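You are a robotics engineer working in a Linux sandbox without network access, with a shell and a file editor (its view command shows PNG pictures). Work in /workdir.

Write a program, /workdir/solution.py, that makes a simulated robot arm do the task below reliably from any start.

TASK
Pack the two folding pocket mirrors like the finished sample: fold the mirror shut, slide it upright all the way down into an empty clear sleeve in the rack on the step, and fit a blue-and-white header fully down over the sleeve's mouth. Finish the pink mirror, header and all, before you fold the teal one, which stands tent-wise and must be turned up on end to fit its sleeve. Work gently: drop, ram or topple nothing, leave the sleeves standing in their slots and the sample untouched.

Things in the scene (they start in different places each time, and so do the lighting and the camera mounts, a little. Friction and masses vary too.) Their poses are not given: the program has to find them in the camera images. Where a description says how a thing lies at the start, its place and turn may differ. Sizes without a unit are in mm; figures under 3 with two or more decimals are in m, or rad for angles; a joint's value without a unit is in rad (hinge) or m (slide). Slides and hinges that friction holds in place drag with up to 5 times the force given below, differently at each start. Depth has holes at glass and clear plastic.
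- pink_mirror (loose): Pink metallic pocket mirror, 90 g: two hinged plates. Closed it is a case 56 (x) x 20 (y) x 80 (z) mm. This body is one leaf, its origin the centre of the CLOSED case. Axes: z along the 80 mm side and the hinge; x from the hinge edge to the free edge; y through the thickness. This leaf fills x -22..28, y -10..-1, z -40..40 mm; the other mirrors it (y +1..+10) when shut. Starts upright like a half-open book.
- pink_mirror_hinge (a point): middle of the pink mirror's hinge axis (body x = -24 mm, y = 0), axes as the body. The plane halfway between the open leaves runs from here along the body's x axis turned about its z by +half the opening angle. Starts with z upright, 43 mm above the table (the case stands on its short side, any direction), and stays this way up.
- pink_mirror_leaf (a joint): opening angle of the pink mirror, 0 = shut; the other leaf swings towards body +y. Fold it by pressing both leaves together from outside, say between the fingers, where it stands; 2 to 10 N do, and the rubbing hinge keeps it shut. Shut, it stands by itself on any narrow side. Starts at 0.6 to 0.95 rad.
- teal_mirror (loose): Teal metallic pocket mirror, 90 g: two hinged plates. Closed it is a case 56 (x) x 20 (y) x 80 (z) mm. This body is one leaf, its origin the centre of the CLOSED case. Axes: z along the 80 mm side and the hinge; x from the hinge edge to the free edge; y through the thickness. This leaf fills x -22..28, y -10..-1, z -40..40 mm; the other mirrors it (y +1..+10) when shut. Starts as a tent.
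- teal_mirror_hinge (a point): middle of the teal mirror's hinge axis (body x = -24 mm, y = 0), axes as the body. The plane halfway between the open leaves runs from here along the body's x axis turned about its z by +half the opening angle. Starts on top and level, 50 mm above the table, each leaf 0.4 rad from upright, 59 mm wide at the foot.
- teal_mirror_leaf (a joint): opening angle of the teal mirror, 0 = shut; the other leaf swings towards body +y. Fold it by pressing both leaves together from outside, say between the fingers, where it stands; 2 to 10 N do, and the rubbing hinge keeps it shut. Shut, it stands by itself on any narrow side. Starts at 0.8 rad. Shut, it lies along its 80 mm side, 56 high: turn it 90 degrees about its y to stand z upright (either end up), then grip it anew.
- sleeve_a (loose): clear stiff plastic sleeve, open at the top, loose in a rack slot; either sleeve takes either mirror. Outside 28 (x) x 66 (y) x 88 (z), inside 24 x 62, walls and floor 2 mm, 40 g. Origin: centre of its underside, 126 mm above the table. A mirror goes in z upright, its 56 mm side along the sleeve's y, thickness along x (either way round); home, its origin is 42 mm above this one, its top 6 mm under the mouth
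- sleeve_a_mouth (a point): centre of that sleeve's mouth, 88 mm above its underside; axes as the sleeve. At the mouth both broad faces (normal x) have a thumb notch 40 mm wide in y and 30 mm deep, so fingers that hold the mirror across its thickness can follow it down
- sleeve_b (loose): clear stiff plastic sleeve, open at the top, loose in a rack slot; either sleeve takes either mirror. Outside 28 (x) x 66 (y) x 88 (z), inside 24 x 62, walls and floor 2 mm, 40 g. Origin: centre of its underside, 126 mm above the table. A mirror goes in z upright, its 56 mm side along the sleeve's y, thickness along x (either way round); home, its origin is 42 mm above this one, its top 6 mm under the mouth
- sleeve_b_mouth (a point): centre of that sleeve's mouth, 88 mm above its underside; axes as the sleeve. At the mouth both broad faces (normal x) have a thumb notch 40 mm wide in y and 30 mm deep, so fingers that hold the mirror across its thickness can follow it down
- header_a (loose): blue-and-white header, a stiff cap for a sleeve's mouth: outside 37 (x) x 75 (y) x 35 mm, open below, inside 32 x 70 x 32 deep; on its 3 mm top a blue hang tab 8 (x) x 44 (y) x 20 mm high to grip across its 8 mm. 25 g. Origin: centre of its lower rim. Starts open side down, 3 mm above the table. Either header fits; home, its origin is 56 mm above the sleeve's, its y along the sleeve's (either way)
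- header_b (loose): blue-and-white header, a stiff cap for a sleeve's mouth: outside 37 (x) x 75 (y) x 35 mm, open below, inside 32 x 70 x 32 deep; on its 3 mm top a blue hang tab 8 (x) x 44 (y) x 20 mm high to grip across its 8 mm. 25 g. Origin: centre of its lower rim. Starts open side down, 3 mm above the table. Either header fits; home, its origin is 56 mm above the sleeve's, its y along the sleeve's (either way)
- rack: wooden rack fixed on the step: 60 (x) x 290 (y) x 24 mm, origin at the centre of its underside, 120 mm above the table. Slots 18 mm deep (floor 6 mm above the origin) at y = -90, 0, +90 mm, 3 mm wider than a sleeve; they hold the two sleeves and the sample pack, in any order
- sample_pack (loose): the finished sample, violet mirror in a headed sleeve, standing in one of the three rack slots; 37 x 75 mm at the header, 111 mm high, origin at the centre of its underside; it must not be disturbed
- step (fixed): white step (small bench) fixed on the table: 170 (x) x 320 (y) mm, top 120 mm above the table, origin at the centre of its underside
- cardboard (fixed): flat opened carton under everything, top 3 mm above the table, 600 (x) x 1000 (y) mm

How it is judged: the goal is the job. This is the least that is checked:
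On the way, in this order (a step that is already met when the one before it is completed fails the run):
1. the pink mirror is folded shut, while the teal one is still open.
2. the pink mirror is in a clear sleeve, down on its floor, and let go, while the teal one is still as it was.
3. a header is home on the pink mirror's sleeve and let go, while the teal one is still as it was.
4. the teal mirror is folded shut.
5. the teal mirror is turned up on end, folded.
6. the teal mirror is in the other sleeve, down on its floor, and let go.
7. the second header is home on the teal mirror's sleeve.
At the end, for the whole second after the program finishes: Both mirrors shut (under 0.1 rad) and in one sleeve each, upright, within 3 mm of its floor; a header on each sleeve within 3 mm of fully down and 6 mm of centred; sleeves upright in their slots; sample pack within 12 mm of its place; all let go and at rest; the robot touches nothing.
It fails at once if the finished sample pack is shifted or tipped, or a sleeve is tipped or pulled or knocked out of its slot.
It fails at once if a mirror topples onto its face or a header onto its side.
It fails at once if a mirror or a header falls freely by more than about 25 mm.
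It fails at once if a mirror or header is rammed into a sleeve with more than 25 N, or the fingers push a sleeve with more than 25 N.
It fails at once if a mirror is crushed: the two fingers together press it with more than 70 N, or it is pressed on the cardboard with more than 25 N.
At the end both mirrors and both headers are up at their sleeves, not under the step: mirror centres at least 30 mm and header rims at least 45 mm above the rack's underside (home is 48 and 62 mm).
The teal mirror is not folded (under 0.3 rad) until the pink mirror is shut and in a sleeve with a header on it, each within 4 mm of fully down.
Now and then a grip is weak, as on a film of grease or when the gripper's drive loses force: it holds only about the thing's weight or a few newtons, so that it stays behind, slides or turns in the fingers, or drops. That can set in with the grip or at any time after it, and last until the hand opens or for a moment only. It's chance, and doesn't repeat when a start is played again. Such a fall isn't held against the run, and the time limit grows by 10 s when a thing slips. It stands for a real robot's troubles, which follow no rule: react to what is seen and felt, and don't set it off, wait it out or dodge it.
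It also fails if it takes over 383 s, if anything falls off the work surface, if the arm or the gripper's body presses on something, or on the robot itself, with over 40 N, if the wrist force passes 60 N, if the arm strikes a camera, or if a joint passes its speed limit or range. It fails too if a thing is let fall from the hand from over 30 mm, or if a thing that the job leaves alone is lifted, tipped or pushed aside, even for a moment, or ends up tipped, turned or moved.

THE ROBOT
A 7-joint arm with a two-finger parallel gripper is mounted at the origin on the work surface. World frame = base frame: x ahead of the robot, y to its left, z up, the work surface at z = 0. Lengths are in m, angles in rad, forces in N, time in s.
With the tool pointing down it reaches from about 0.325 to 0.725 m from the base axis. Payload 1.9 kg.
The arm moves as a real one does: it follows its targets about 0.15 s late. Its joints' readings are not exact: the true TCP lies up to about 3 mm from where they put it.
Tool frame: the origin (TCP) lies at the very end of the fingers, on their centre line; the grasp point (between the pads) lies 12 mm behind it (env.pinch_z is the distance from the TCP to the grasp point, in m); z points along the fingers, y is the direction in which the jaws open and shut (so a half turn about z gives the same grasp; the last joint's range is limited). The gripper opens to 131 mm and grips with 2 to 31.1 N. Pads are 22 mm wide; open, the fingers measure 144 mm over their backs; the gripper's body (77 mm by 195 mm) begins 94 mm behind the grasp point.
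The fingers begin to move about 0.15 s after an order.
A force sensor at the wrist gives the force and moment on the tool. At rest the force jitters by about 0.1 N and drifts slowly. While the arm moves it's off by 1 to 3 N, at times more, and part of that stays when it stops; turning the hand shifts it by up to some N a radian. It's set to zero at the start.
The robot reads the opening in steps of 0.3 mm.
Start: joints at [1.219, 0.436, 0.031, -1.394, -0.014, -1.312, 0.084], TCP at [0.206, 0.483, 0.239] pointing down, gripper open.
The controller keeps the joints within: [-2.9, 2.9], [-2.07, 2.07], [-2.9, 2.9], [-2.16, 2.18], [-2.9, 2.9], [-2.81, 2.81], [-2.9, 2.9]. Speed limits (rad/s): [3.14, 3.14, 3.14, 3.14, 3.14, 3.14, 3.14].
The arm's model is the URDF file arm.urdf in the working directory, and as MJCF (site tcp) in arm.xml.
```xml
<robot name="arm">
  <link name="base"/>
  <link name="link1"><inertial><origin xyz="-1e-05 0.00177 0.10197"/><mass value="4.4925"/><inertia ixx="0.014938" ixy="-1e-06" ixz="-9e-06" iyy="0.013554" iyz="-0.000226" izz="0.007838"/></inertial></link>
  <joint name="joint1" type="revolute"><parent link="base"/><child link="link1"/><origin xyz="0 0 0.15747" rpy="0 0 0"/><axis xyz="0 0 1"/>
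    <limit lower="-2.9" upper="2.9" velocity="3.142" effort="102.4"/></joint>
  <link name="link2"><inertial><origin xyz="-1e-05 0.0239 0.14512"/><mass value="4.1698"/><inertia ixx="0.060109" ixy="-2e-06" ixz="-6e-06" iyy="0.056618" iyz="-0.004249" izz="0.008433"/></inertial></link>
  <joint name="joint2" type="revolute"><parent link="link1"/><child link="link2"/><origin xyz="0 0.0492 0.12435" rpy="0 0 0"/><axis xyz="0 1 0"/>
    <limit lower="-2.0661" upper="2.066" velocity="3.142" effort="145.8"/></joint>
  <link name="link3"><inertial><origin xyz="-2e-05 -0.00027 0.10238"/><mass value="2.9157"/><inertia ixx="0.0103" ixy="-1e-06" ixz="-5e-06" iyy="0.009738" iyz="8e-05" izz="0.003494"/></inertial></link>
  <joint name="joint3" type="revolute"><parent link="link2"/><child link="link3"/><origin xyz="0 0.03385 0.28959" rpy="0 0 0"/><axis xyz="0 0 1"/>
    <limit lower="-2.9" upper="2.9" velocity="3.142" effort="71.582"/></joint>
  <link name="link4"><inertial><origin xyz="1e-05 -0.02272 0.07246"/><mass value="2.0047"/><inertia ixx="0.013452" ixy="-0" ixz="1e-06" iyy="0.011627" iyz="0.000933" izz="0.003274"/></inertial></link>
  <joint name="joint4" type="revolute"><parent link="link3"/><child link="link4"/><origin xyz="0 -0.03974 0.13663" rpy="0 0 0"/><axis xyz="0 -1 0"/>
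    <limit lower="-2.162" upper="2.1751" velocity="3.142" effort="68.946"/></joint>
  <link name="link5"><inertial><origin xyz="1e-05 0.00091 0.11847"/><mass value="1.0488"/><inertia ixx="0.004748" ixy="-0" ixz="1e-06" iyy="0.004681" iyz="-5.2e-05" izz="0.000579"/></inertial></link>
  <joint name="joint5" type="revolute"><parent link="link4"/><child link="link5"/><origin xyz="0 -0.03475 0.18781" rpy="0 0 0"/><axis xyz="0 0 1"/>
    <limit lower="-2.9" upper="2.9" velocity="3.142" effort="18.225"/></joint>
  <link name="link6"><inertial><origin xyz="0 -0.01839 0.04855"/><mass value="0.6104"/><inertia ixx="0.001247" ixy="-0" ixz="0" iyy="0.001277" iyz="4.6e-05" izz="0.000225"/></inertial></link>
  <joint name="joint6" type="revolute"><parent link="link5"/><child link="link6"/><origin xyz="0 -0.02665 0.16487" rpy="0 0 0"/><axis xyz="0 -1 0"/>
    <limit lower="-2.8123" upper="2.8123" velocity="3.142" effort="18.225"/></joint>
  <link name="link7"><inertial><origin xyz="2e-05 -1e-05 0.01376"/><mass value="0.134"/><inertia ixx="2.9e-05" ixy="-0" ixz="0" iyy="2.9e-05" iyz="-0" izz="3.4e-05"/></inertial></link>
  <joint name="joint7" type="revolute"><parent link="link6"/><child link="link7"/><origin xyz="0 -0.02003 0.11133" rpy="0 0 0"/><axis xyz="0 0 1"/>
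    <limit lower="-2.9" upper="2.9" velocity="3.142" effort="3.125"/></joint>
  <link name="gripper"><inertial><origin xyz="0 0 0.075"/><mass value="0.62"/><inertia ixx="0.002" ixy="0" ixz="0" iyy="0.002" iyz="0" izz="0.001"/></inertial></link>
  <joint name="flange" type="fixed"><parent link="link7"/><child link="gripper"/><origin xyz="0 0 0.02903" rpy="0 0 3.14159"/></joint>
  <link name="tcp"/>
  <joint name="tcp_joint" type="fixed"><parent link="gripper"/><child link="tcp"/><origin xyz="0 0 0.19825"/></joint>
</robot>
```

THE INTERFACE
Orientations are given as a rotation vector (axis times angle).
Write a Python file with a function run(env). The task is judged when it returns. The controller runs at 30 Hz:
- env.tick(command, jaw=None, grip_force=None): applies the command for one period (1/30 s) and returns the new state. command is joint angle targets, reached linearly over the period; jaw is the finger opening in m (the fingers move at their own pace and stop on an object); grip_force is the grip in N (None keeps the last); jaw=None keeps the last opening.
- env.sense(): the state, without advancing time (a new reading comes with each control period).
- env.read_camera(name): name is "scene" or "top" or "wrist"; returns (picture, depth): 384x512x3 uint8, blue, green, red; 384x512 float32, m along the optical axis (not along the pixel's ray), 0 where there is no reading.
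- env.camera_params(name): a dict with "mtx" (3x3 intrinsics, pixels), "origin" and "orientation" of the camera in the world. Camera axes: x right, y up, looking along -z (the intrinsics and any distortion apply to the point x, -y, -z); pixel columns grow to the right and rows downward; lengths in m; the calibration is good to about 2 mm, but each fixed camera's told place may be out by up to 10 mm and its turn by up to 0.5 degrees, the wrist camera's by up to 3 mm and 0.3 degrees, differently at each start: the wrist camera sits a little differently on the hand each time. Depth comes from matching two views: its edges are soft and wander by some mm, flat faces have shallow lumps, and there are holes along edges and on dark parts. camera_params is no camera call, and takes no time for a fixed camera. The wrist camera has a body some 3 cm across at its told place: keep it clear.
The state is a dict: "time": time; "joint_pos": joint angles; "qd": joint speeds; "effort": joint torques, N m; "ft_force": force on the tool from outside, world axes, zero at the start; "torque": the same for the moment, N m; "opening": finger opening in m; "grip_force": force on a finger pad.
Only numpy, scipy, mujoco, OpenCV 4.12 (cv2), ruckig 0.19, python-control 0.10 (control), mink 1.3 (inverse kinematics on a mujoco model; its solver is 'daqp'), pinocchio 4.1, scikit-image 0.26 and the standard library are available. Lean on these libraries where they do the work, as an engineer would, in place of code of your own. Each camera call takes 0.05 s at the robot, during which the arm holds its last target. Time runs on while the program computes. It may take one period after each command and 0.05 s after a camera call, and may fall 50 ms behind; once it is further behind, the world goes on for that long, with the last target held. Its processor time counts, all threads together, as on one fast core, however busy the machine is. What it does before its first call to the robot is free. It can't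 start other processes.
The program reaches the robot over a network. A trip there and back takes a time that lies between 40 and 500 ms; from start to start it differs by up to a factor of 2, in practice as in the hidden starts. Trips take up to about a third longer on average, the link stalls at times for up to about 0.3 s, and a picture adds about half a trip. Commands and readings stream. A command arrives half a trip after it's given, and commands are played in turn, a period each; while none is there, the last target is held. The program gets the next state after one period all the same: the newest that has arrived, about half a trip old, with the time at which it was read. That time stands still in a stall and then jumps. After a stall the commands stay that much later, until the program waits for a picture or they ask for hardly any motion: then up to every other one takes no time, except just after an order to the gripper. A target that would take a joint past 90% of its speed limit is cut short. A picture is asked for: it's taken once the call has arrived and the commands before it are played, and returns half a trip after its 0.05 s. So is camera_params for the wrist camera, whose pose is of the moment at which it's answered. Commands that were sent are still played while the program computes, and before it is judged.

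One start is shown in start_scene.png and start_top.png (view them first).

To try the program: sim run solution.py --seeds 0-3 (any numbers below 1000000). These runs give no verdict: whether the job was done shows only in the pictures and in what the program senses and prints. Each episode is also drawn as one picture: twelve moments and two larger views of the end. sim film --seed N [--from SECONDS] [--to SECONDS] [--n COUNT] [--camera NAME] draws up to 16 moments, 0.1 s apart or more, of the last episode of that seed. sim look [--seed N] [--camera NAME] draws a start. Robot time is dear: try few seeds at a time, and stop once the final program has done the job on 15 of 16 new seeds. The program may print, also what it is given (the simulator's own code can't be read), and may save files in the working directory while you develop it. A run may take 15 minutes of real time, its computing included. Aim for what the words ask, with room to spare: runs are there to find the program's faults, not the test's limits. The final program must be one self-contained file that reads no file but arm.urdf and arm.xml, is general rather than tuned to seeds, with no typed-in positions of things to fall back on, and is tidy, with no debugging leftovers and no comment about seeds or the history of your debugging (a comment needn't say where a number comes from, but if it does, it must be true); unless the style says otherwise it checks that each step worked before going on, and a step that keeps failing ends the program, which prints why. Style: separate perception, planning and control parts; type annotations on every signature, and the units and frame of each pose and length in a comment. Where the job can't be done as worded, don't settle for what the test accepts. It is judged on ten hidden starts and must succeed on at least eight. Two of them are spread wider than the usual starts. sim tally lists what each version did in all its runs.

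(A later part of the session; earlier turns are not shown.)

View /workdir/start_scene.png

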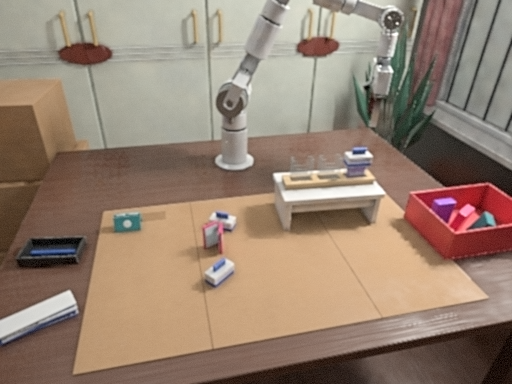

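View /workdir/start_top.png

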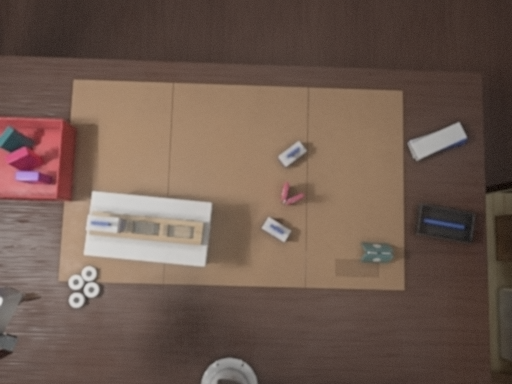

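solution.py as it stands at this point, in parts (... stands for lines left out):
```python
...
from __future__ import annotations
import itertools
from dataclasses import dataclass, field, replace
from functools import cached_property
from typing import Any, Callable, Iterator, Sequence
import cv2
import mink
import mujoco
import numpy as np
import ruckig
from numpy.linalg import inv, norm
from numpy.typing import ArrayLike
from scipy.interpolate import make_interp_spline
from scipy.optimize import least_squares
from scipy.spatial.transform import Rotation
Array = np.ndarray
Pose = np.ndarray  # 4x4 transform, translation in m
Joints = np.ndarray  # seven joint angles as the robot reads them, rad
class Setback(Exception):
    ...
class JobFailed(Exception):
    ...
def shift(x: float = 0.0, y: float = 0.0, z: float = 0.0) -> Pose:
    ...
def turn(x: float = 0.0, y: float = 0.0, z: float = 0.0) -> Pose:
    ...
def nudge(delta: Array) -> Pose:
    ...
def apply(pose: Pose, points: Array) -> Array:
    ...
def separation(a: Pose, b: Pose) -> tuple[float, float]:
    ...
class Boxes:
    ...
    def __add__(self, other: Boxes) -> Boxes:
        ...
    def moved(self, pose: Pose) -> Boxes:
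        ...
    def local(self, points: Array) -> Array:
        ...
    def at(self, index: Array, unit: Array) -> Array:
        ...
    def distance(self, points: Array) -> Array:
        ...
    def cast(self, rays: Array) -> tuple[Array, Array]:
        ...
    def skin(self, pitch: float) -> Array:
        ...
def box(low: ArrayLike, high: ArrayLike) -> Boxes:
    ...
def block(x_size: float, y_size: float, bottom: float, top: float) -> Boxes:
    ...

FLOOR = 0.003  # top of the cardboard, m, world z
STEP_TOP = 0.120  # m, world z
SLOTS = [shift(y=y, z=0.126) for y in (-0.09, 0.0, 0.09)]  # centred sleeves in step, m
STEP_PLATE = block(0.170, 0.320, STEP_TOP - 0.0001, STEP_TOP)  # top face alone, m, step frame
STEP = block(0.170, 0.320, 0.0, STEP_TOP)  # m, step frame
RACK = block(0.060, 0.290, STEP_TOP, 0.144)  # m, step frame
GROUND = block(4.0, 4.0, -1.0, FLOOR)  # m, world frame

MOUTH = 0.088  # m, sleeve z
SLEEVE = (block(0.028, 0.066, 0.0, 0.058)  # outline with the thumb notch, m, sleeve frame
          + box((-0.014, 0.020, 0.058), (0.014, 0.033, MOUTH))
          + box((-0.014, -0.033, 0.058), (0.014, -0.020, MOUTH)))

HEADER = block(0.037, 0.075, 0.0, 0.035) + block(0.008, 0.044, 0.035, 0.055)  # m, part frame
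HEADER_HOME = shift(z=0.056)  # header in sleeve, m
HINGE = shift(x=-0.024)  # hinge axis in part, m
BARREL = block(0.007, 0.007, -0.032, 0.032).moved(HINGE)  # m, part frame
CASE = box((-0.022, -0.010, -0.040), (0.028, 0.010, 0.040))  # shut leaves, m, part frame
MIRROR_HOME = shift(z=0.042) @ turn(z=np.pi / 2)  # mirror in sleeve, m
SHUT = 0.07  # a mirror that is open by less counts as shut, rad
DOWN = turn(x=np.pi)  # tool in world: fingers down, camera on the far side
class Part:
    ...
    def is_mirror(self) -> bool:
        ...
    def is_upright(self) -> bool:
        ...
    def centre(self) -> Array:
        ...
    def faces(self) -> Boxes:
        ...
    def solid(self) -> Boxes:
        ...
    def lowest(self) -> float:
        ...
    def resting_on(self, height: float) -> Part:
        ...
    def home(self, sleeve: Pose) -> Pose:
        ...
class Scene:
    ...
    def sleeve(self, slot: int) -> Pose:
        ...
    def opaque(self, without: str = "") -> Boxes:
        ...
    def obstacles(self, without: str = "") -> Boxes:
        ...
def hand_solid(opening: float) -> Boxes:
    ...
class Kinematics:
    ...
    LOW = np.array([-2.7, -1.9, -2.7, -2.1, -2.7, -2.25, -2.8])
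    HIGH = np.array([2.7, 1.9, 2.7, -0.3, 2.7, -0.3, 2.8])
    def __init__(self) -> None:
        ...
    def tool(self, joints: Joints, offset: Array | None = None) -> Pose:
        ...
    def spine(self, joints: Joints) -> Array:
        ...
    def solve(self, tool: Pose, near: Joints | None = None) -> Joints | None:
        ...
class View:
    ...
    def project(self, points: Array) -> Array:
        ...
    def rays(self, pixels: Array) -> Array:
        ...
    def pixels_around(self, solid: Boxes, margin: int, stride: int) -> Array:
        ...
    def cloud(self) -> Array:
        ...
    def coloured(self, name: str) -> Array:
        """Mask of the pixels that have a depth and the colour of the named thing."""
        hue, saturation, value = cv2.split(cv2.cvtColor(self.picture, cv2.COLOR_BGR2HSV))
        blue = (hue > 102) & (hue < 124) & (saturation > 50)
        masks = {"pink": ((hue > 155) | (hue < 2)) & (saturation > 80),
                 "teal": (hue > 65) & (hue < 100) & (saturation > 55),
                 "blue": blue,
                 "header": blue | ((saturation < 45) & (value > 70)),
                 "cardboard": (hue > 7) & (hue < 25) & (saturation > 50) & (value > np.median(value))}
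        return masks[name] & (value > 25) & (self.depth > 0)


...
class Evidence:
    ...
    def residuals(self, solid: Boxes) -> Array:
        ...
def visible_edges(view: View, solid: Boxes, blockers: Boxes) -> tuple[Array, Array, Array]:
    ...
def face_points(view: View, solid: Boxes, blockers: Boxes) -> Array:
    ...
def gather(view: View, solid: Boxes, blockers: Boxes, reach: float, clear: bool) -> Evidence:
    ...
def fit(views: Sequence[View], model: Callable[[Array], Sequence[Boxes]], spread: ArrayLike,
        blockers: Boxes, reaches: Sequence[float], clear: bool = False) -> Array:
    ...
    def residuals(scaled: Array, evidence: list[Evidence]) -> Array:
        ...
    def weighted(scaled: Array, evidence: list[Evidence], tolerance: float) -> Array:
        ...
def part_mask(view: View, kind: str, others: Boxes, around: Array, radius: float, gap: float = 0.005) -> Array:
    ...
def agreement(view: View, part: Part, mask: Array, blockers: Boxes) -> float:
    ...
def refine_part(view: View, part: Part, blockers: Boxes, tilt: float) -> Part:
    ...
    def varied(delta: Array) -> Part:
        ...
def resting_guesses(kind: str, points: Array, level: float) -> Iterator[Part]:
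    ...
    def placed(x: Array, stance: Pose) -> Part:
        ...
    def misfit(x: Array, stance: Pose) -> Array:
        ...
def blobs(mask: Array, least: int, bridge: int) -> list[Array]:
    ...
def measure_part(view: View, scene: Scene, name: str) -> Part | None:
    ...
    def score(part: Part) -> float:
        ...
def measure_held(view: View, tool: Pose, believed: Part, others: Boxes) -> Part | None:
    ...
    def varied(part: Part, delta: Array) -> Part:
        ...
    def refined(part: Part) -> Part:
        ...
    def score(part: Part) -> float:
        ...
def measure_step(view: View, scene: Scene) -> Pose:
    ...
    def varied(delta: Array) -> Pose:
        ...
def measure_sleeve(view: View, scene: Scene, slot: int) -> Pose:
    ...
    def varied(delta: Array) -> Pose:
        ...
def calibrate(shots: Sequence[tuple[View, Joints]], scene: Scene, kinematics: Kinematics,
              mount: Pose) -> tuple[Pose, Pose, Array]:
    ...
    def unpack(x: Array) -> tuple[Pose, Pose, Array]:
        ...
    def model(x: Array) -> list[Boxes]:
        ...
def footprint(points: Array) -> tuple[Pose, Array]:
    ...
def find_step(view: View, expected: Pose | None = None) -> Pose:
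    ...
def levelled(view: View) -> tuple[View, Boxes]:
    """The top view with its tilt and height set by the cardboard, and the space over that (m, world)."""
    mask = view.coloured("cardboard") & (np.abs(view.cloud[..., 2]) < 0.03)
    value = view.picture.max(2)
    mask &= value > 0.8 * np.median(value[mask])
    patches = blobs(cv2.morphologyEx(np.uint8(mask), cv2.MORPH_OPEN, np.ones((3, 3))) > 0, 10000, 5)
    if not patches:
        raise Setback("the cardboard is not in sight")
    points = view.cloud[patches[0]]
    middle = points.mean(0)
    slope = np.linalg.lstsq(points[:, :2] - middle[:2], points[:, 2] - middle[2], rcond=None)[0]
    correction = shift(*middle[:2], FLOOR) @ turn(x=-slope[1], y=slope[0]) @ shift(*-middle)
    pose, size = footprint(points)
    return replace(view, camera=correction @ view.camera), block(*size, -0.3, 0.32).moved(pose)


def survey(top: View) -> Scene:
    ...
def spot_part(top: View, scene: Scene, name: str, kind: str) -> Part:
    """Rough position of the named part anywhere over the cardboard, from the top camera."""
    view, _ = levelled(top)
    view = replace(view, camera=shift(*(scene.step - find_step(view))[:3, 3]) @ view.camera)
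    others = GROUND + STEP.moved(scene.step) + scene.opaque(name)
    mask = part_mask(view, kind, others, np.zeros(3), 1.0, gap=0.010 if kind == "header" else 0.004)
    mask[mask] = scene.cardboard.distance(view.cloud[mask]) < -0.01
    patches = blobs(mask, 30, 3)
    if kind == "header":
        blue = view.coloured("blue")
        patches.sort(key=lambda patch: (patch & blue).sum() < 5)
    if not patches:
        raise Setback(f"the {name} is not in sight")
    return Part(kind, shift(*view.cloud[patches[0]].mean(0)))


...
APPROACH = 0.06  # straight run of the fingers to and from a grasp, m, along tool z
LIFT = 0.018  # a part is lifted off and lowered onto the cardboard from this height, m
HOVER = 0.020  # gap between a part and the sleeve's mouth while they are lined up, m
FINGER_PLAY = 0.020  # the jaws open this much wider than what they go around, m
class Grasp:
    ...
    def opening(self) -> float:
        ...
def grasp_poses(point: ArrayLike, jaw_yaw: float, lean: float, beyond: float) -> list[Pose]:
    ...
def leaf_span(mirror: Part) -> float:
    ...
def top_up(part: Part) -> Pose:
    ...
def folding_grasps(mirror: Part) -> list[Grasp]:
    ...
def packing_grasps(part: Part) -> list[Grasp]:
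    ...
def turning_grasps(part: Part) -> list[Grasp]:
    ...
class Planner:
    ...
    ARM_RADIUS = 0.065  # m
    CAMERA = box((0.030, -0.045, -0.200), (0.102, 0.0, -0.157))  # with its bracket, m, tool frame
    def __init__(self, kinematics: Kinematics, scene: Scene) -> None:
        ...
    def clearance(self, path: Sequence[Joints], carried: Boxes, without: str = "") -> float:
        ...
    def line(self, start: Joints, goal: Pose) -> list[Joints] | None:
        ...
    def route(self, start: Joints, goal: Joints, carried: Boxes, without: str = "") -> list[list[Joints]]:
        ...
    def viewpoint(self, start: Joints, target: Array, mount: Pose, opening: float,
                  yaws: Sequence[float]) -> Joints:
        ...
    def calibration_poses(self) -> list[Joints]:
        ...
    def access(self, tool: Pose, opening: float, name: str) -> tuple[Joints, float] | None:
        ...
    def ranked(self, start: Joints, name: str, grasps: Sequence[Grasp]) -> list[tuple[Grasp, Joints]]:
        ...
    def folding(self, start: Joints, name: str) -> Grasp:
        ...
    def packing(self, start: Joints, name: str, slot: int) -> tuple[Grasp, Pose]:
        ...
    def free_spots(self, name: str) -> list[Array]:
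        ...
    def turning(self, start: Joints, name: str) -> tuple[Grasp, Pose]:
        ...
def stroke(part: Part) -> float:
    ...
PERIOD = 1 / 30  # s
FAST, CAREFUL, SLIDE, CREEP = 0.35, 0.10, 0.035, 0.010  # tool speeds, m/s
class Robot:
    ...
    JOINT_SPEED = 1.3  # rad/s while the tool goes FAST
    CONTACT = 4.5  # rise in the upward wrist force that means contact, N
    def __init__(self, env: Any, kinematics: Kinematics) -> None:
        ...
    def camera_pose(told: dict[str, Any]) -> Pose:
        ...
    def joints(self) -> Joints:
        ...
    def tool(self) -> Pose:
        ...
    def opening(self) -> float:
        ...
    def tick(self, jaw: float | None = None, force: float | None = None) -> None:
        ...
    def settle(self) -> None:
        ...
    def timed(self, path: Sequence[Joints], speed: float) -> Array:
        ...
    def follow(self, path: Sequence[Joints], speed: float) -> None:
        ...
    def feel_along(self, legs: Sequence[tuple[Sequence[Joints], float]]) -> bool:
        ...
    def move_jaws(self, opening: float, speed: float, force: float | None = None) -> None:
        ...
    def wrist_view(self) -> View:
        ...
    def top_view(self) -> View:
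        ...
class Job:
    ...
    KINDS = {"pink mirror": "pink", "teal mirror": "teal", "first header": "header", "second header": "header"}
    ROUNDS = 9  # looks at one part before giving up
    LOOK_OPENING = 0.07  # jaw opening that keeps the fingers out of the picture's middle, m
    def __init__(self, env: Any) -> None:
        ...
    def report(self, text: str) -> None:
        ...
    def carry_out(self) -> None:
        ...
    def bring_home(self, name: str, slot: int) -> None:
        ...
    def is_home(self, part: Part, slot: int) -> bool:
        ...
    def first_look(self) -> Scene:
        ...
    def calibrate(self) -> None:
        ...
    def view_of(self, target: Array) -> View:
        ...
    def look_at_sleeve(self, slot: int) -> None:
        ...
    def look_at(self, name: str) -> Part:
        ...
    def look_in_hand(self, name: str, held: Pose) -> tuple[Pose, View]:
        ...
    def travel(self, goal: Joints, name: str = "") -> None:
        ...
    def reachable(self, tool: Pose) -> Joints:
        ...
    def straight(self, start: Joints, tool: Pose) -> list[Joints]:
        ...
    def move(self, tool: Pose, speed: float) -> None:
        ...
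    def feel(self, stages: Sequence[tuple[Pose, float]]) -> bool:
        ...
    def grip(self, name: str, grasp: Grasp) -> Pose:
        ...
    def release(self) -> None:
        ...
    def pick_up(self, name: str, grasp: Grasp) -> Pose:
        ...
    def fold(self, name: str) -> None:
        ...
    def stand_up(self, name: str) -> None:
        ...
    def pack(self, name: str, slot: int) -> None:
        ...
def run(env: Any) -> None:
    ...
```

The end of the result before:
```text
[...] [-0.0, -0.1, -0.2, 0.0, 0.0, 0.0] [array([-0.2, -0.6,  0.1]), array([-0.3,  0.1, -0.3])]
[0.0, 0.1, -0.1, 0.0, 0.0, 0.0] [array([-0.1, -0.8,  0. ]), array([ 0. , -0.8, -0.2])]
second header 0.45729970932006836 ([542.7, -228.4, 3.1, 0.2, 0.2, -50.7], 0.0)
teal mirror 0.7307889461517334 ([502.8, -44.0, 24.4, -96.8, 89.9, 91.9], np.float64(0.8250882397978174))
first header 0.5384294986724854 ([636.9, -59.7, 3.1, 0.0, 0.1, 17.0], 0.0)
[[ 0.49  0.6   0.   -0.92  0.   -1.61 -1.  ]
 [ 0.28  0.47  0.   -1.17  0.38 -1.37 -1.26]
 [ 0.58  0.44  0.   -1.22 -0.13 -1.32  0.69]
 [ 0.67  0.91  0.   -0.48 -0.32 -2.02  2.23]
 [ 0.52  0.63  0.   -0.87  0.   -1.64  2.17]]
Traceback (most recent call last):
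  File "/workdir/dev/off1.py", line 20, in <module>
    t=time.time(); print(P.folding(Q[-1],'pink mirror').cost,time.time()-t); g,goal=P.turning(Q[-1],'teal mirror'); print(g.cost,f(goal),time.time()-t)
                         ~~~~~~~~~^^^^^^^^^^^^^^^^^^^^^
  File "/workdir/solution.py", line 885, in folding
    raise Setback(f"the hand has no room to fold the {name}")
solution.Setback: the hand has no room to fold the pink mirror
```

```bash
cd /workdir; python3 - <<'E'
import cv2,numpy as np
for i in range(1,13):
    H=cv2.cvtColor(cv2.imread(f'pics/look_{i}.png'),cv2.COLOR_BGR2HSV).astype(int);h=(H[...,0]+90)%180+90
    k=(h>155)&(h<183)&(H[...,1]>80); a=k.copy();a[:,150:]=0;b=k.copy();b[:,:150]=0;b[:,420:]=0;b[:80]=0;b[285:]=0
    print(np.percentile(h[a],[25,50,90]),np.percentile(h[b],[10,50,90]),b.sum(),(b&(h<177)).sum(),np.median(H[100:250,330:400].reshape(-1,3),0))
E
sed -i 's/"pink": ((hue > 155) | (hue < 2)) \& (saturation > 80)/"pink": (hue > 155) \& (saturation > 80)/; s/    mask\[mask\] = scene.cardboard.distance(view.cloud\[mask\]) < -0.01/    mask[mask] = (scene.cardboard.distance(view.cloud[mask]) < 0) \& (scene.clutter.distance(view.cloud[mask]) > 0.03)/' solution.py; OMP_NUM_THREADS=1 python3 dev/off1.py
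```

View /workdir/pics/a.png

```text
[178. 179. 180.] [174. 176. 181.] 181 91 [ 14.  90. 183.]
[178. 179. 181.] [173. 176. 181.] 230 135 [ 14.  90. 153.]
[179. 179. 181.] [173. 175. 181.] 215 138 [ 15.  83. 166.]
[179. 179. 181.] [173. 176. 181.] 187 100 [ 14.  86. 163.]
[177. 179. 180.] [173. 176. 181.] 165 89 [ 16.  89. 157.]
[178. 179. 181.] [175. 177. 181.] 131 53 [ 16.  90. 137.]
[178. 179. 181.] [172. 175. 181.] 239 156 [ 15.  86. 163.]
[177. 179. 181.] [175.  177.  181.9] 132 55 [ 14.  92. 158.]
[179. 179. 181.] [175.  177.  181.8] 163 66 [ 14.  89. 172.]
[178. 179. 181.] [173. 177. 181.] 193 96 [ 14.  88. 148.]
[179. 180. 181.] [174.  177.  181.5] 196 82 [ 14.  90. 183.]
[178. 179. 181.] [173. 176. 181.] 192 101 [ 14.  86. 170.]
[604.2, 280.6, 0.0, 0.0, 0.0, -4.9] 2 [[0.30433292 0.50636601 0.31      ]] [583.1, 3.1, 10.0, 0.0, 0.0, -0.6] [[ 0.635  0.603  0.049  0.132  0.095  0.049]
 [ 0.719 -0.604  0.023  0.033  0.085  0.023]]
pink mirror [471.4, -322.8, 57.2, 0.0, 0.0, 0.0]
teal mirror [497.8, -35.7, 40.2, 0.0, 0.0, 0.0]
first header [635.6, -63.5, 35.1, 0.0, 0.0, 0.0]
second header [537.5, -230.4, 31.3, 0.0, 0.0, 0.0]
0.4582850933074951
0.520319938659668 [600.3, 282.6, 0.0, 0.0, 0.0, -4.7] [-1.6, 3.3, -2.6, -0.0, -0.0, 0.0] [ 0.     -0.0006 -0.0011  0.0001 -0.0011 -0.0003  0.    ]
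[-0.0, -0.1, 0.1, 0.0, 0.0, -0.0] [array([-0.3, -0.1,  0.5]), array([-0.3, -1.2, -0. ])]
[-0.0, -0.0, 0.1, 0.0, 0.0, -0.0] [array([-0.5,  0.1,  0.5]), array([ 0. , -1.3,  0. ])]
[0.1, -0.0, 0.0, 0.0, 0.0, -0.0] [array([-0.9, -1. ,  0.3]), array([-1.1, -0.8,  0.3])]
[-0.0, -0.1, -0.1, 0.0, 0.0, 0.0] [array([-0.1, -0.5,  0.1]), array([-0.3,  0. , -0. ])]
[0.0, -0.1, -0.2, 0.0, 0.0, 0.0] [array([-0.2, -0.6,  0.1]), array([-0.3,  0.1, -0.2])]
[0.0, 0.1, -0.2, 0.0, 0.0, 0.0] [array([-0.1, -0.8,  0.1]), array([-0. , -0.9, -0.2])]
pink mirror 0.6283738613128662 ([472.8, -319.2, 40.2, 0.2, 0.1, 142.9], np.float64(0.6747916709180244))
teal mirror 0.7605094909667969 ([502.9, -44.2, 24.0, 60.9, 89.9, 69.7], np.float64(0.8422080404013703))
first header 0.575922966003418 ([637.0, -59.7, 3.2, 0.0, 0.1, 17.0], 0.0)
[[ 0.49  0.6   0.   -0.92  0.   -1.61 -1.  ]
 [ 0.28  0.47  0.   -1.17  0.38 -1.37 -1.26]
 [ 0.58  0.44  0.   -1.22 -0.13 -1.32  0.69]
 [ 0.67  0.91  0.   -0.48 -0.32 -2.02  2.23]
 [ 0.52  0.63  0.   -0.87  0.   -1.64  2.17]]
0.15 0.9797332286834717
1.0471975511965979 [422.9, -4.2, 43.0, 0.0, 0.0, 90.0] 1.3524785041809082
[601.0, 243.6, 0.0, 0.0, 0.0, -2.6] 0 [[0.44349225 0.60456867 0.31      ]] [438.3, 98.7, 10.0, 0.0, 0.0, 0.3] [[ 0.724 -0.603  0.021  0.029  0.085  0.021]]
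pink mirror [623.0, 591.8, 37.1, 0.0, 0.0, 0.0]
teal mirror [668.7, 628.1, 75.4, 0.0, 0.0, 0.0]
first header [536.3, -295.2, 35.5, 0.0, 0.0, 0.0]
second header [685.3, -118.9, 35.4, 0.0, 0.0, 0.0]
0.5364847183227539
0.5462312698364258 [602.6, 248.5, 0.0, 0.0, 0.0, -2.4] [-1.5, -0.1, 0.6, 0.0, 0.0, 0.0] [-0.0001  0.0005 -0.0007 -0.0004 -0.0009 -0.0001  0.    ]
[-0.1, -0.1, 0.3, 0.0, 0.0, -0.0] [array([ 0.7, -0.5, -0.1]), array([ 0.7, -0.5,  0.1])]
[-0.1, -0.1, 0.2, 0.0, 0.0, -0.0] [array([ 0.6, -0.5, -0.1]), array([ 0.7, -0.5, -0. ])]
[0.2, -0.2, -0.0, 0.0, -0.0, 0.0] [array([ 0. , -0.5,  0.2]), array([ 0.1, -0.3,  0.1])]
[-0.1, 0.1, 0.0, 0.0, -0.0, 0.0] [array([ 0.6, -0.6,  0.1]), array([ 0.4, -0.3,  0.5])]
[-0.1, 0.1, -0.2, 0.0, -0.0, -0.0] [array([ 0.5, -0.6, -0.1]), array([ 0.6, -0. ,  0.5])]
[0.1, -0.0, -0.2, 0.0, -0.0, 0.0] [array([ 0.6, -1. , -0.1]), array([ 0.6, -0.5,  0.3])]
first header 0.5061144828796387 ([531.4, -266.6, 3.3, 0.0, -0.0, 157.6], 0.0)
second header 0.023717641830444336 None
first header 0.5454316139221191 ([539.6, -290.2, 4.0, -0.0, -0.1, -111.8], 0.0)
[[ 0.44  0.6   0.   -0.92  0.   -1.62 -1.09]
 [ 0.22  0.5   0.   -1.12  0.39 -1.43 -1.35]
 [ 0.52  0.43  0.   -1.23 -0.11 -1.31  0.59]
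 [ 0.64  0.86  0.   -0.57 -0.33 -1.95  2.16]
 [ 0.47  0.63  0.   -0.88  0.   -1.63  2.08]]
Traceback (most recent call last):
  File "/workdir/dev/off1.py", line 20, in <module>
    t=time.time(); print(P.folding(Q[-1],'pink mirror').cost,time.time()-t); g,goal=P.turning(Q[-1],'teal mirror'); print(g.cost,f(goal),time.time()-t)
                         ~~~~~~~~~^^^^^^^^^^^^^^^^^^^^^
  File "/workdir/solution.py", line 885, in folding
    raise Setback(f"the hand has no room to fold the {name}")
solution.Setback: the hand has no room to fold the pink mirror
```

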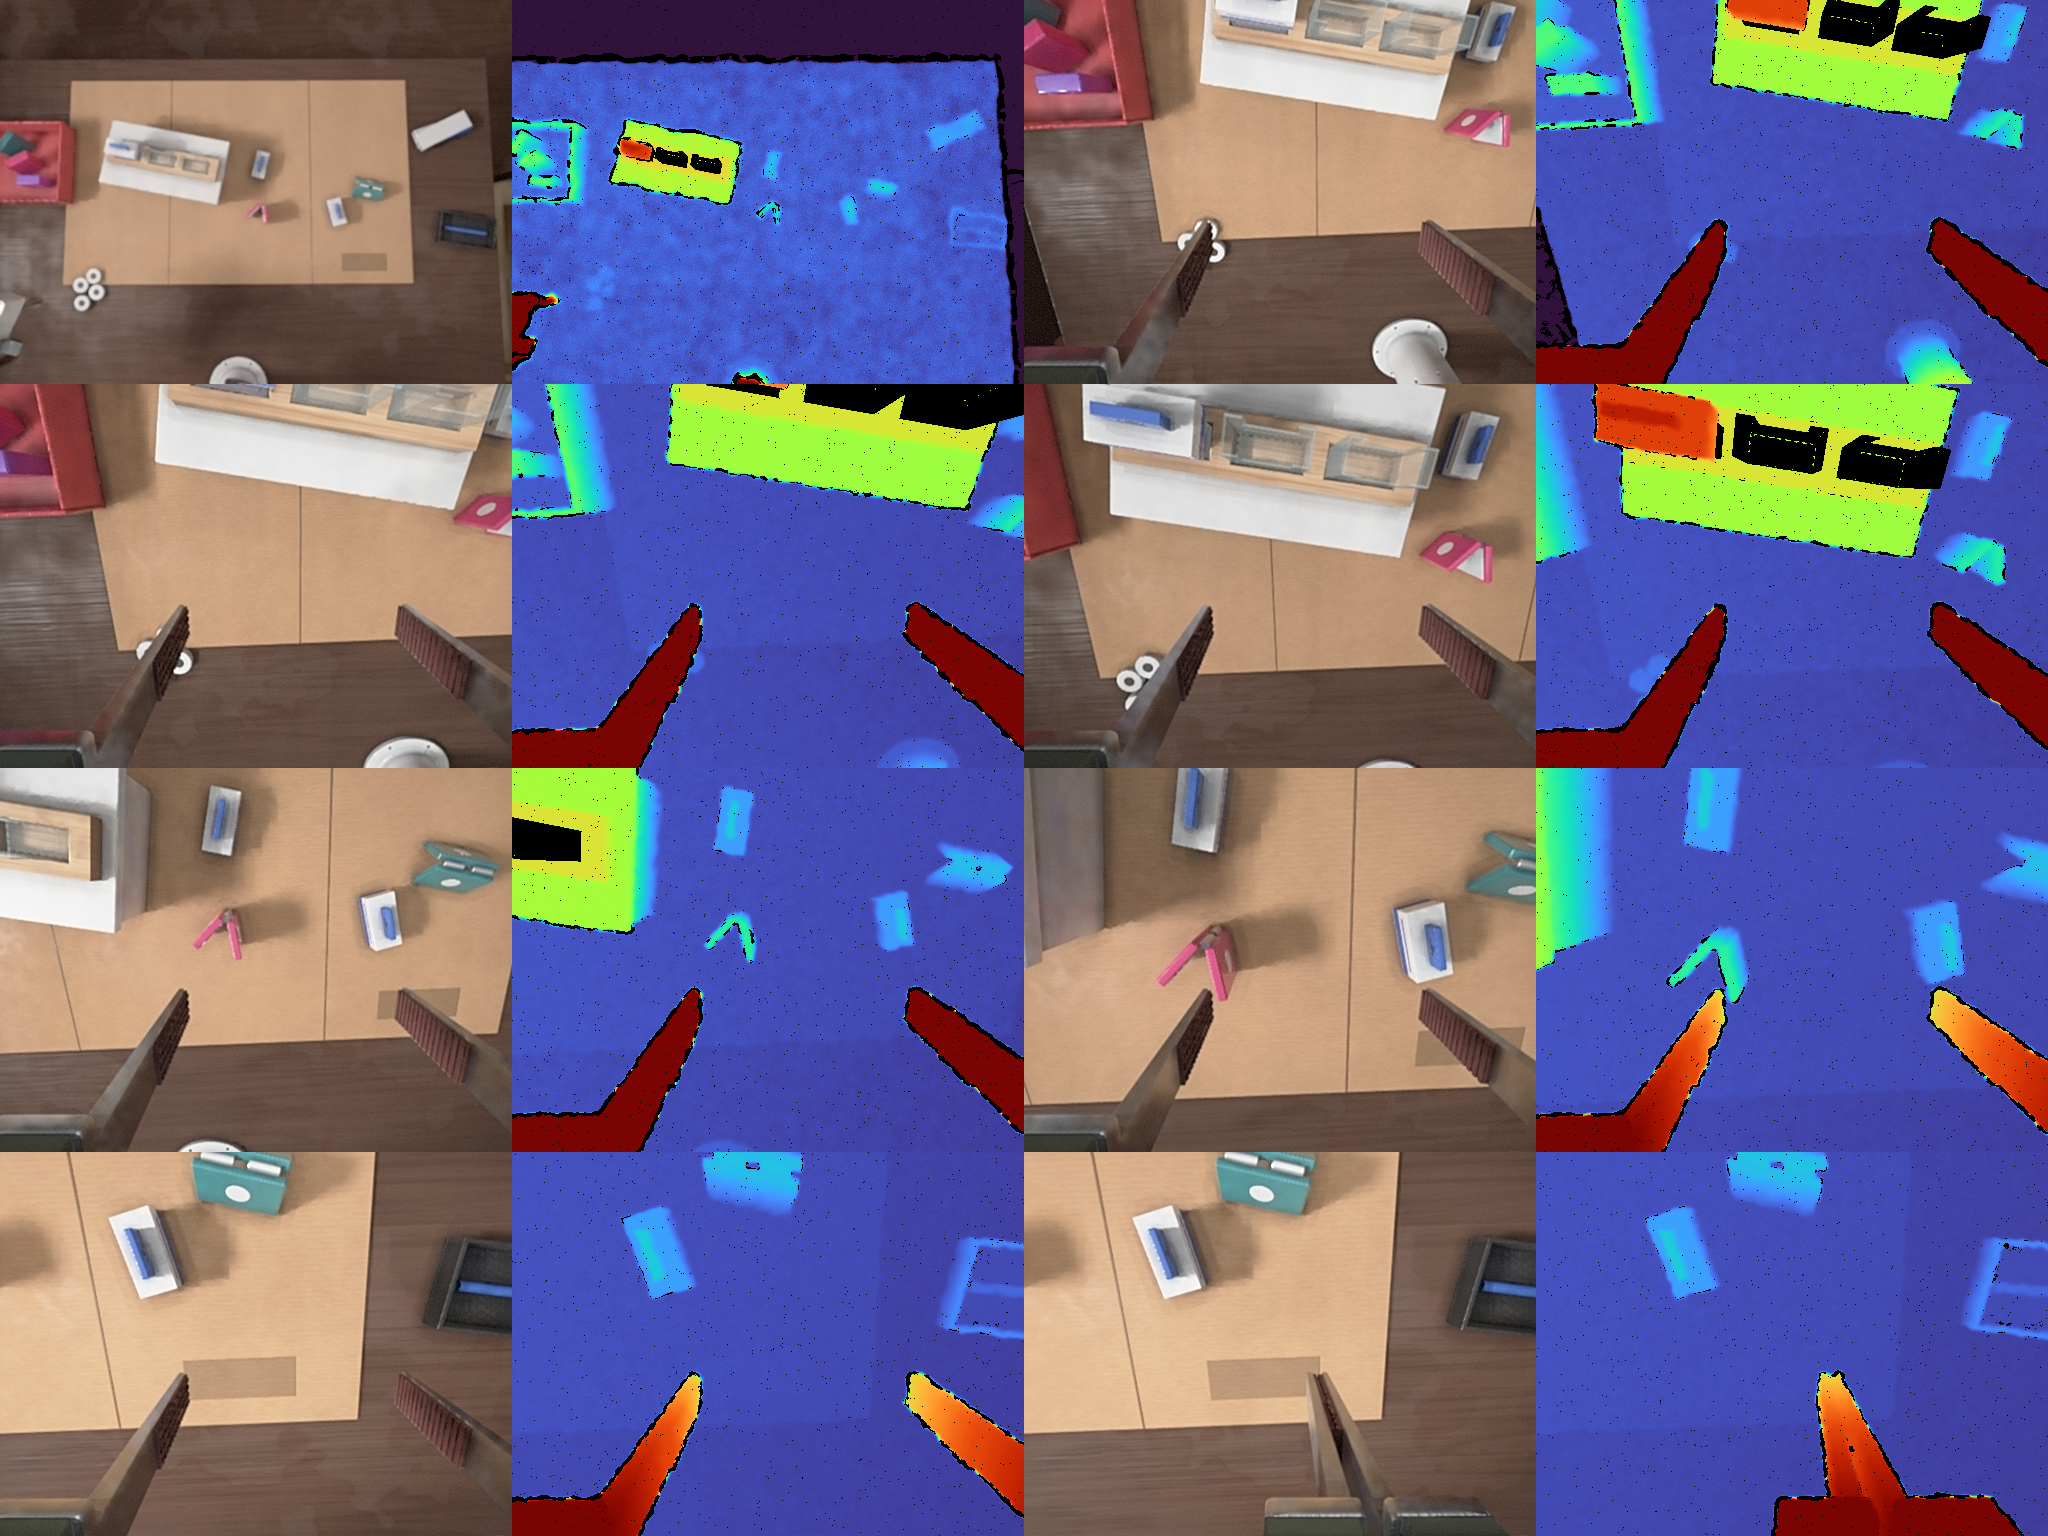

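```bash
cd /workdir; cat > dev/ed.py <<'E'
def sub(*pairs,fn='/workdir/solution.py'):
    s=open(fn).read()
    for a,b in zip(pairs[::2],pairs[1::2]):
        assert s.count(a)==1,(s.count(a),a); s=s.replace(a,b)
    open(fn,'w').write(s)
def span(a,b,new,fn='/workdir/solution.py'):
    s=open(fn).read(); assert s.count(a)==1,a; i=s.index(a); j=s.index(b,i); open(fn,'w').write(s[:i]+new+s[j:])
E
cd dev; python3 - <<'E'
from ed import *
sub('''                 "header": blue | ((saturation < 45) & (value > 70)),
                 "cardboard": (hue > 7) & (hue < 25) & (saturation > 50) & (value > np.median(value))}''','''                 "header": blue | ((saturation < 45) & (value > 70))}''',
'''    mask = view.coloured("cardboard") & (np.abs(view.cloud[..., 2]) < 0.03)
    value = view.picture.max(2)
    mask &= value > 0.8 * np.median(value[mask])
    patches = blobs(cv2.morphologyEx(np.uint8(mask), cv2.MORPH_OPEN, np.ones((3, 3))) > 0, 10000, 5)
''','''    low = (view.depth > 0) & (np.abs(view.cloud[..., 2]) < 0.03)
    yellowness = cv2.cvtColor(cv2.blur(view.picture, (3, 3)), cv2.COLOR_BGR2LAB)[..., 2]
    tan = yellowness > cv2.threshold(yellowness[low], 0, 1, cv2.THRESH_OTSU)[0]
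    patches = blobs(low & (cv2.morphologyEx(np.uint8(tan), cv2.MORPH_OPEN, np.ones((15, 15))) > 0), 10000, 7)
''','''    pose, size = footprint(points)
    return replace(view, camera=correction @ view.camera), block(*size, -0.3, 0.32).moved(pose)''',
'''    return replace(view, camera=correction @ view.camera), CARDBOARD.moved(footprint(points)[0])''',
'''GROUND = block''','''CARDBOARD = block(0.6, 1.0, -0.3, 0.3)  # the space over it, m, about its centre
GROUND = block''')
E
cd ..; OMP_NUM_THREADS=1 python3 dev/off1.py | grep -v array
```

View /workdir/pics/a.png

```text
[604.2, 280.6, 0.0, 0.0, 0.0, -4.9] 2 [[0.3 0.5 0.3]] [582.6, 1.2, 0.0, 0.0, 0.0, -0.3] [[ 0.635  0.599  0.049  0.132  0.099  0.049]
 [ 0.719 -0.604  0.023  0.033  0.085  0.023]]
pink mirror [471.4, -322.8, 57.3, 0.0, 0.0, 0.0]
teal mirror [497.8, -35.7, 40.3, 0.0, 0.0, 0.0]
first header [635.6, -63.6, 35.0, 0.0, 0.0, 0.0]
second header [537.5, -230.4, 31.4, 0.0, 0.0, 0.0]
0.5185444355010986
0.5440027713775635 [600.3, 282.6, 0.0, 0.0, 0.0, -4.7] [-1.6, 3.3, -2.6, -0.0, -0.0, 0.0] [ 0.     -0.0006 -0.0011  0.0001 -0.0011 -0.0003  0.    ]
pink mirror 0.6443226337432861 ([472.8, -319.2, 40.2, 0.2, 0.1, 142.9], np.float64(0.6747916709180244))
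teal mirror 0.7869970798492432 ([502.9, -44.2, 24.0, 60.9, 89.9, 69.7], np.float64(0.8422080404013703))
first header 0.5108222961425781 ([637.0, -59.7, 3.2, 0.0, 0.1, 17.0], 0.0)
[[ 0.49  0.6   0.   -0.92  0.   -1.61 -1.  ]
 [ 0.28  0.47  0.   -1.17  0.38 -1.37 -1.26]
 [ 0.58  0.44  0.   -1.22 -0.13 -1.32  0.69]
 [ 0.67  0.91  0.   -0.48 -0.32 -2.02  2.23]
 [ 0.52  0.63  0.   -0.87  0.   -1.64  2.17]]
0.15 0.9613668918609619
1.0471975511965979 [422.9, -4.2, 43.0, 0.0, 0.0, 90.0] 1.337923288345337
[600.5, 242.6, 0.0, 0.0, 0.0, -2.2] 0 [[0.3 0.5 0.3]] [578.1, -1.2, 0.0, 0.0, 0.0, -0.1] [[ 0.626  0.6    0.049  0.128  0.103  0.049]
 [ 0.725 -0.604  0.021  0.03   0.088  0.021]]
pink mirror [420.6, -237.1, 62.7, 0.0, 0.0, 0.0]
Traceback (most recent call last):
  File "/workdir/dev/off1.py", line 8, in <module>
    for n,k in Job.KINDS.items(): sc.parts[n]=spot_part(V[0],sc,n,k); print(n,f(sc.parts[n].pose))
                                              ~~~~~~~~~^^^^^^^^^^^^^
  File "/workdir/solution.py", line 697, in spot_part
    raise Setback(f"the {name} is not in sight")
solution.Setback: the teal mirror is not in sight
```

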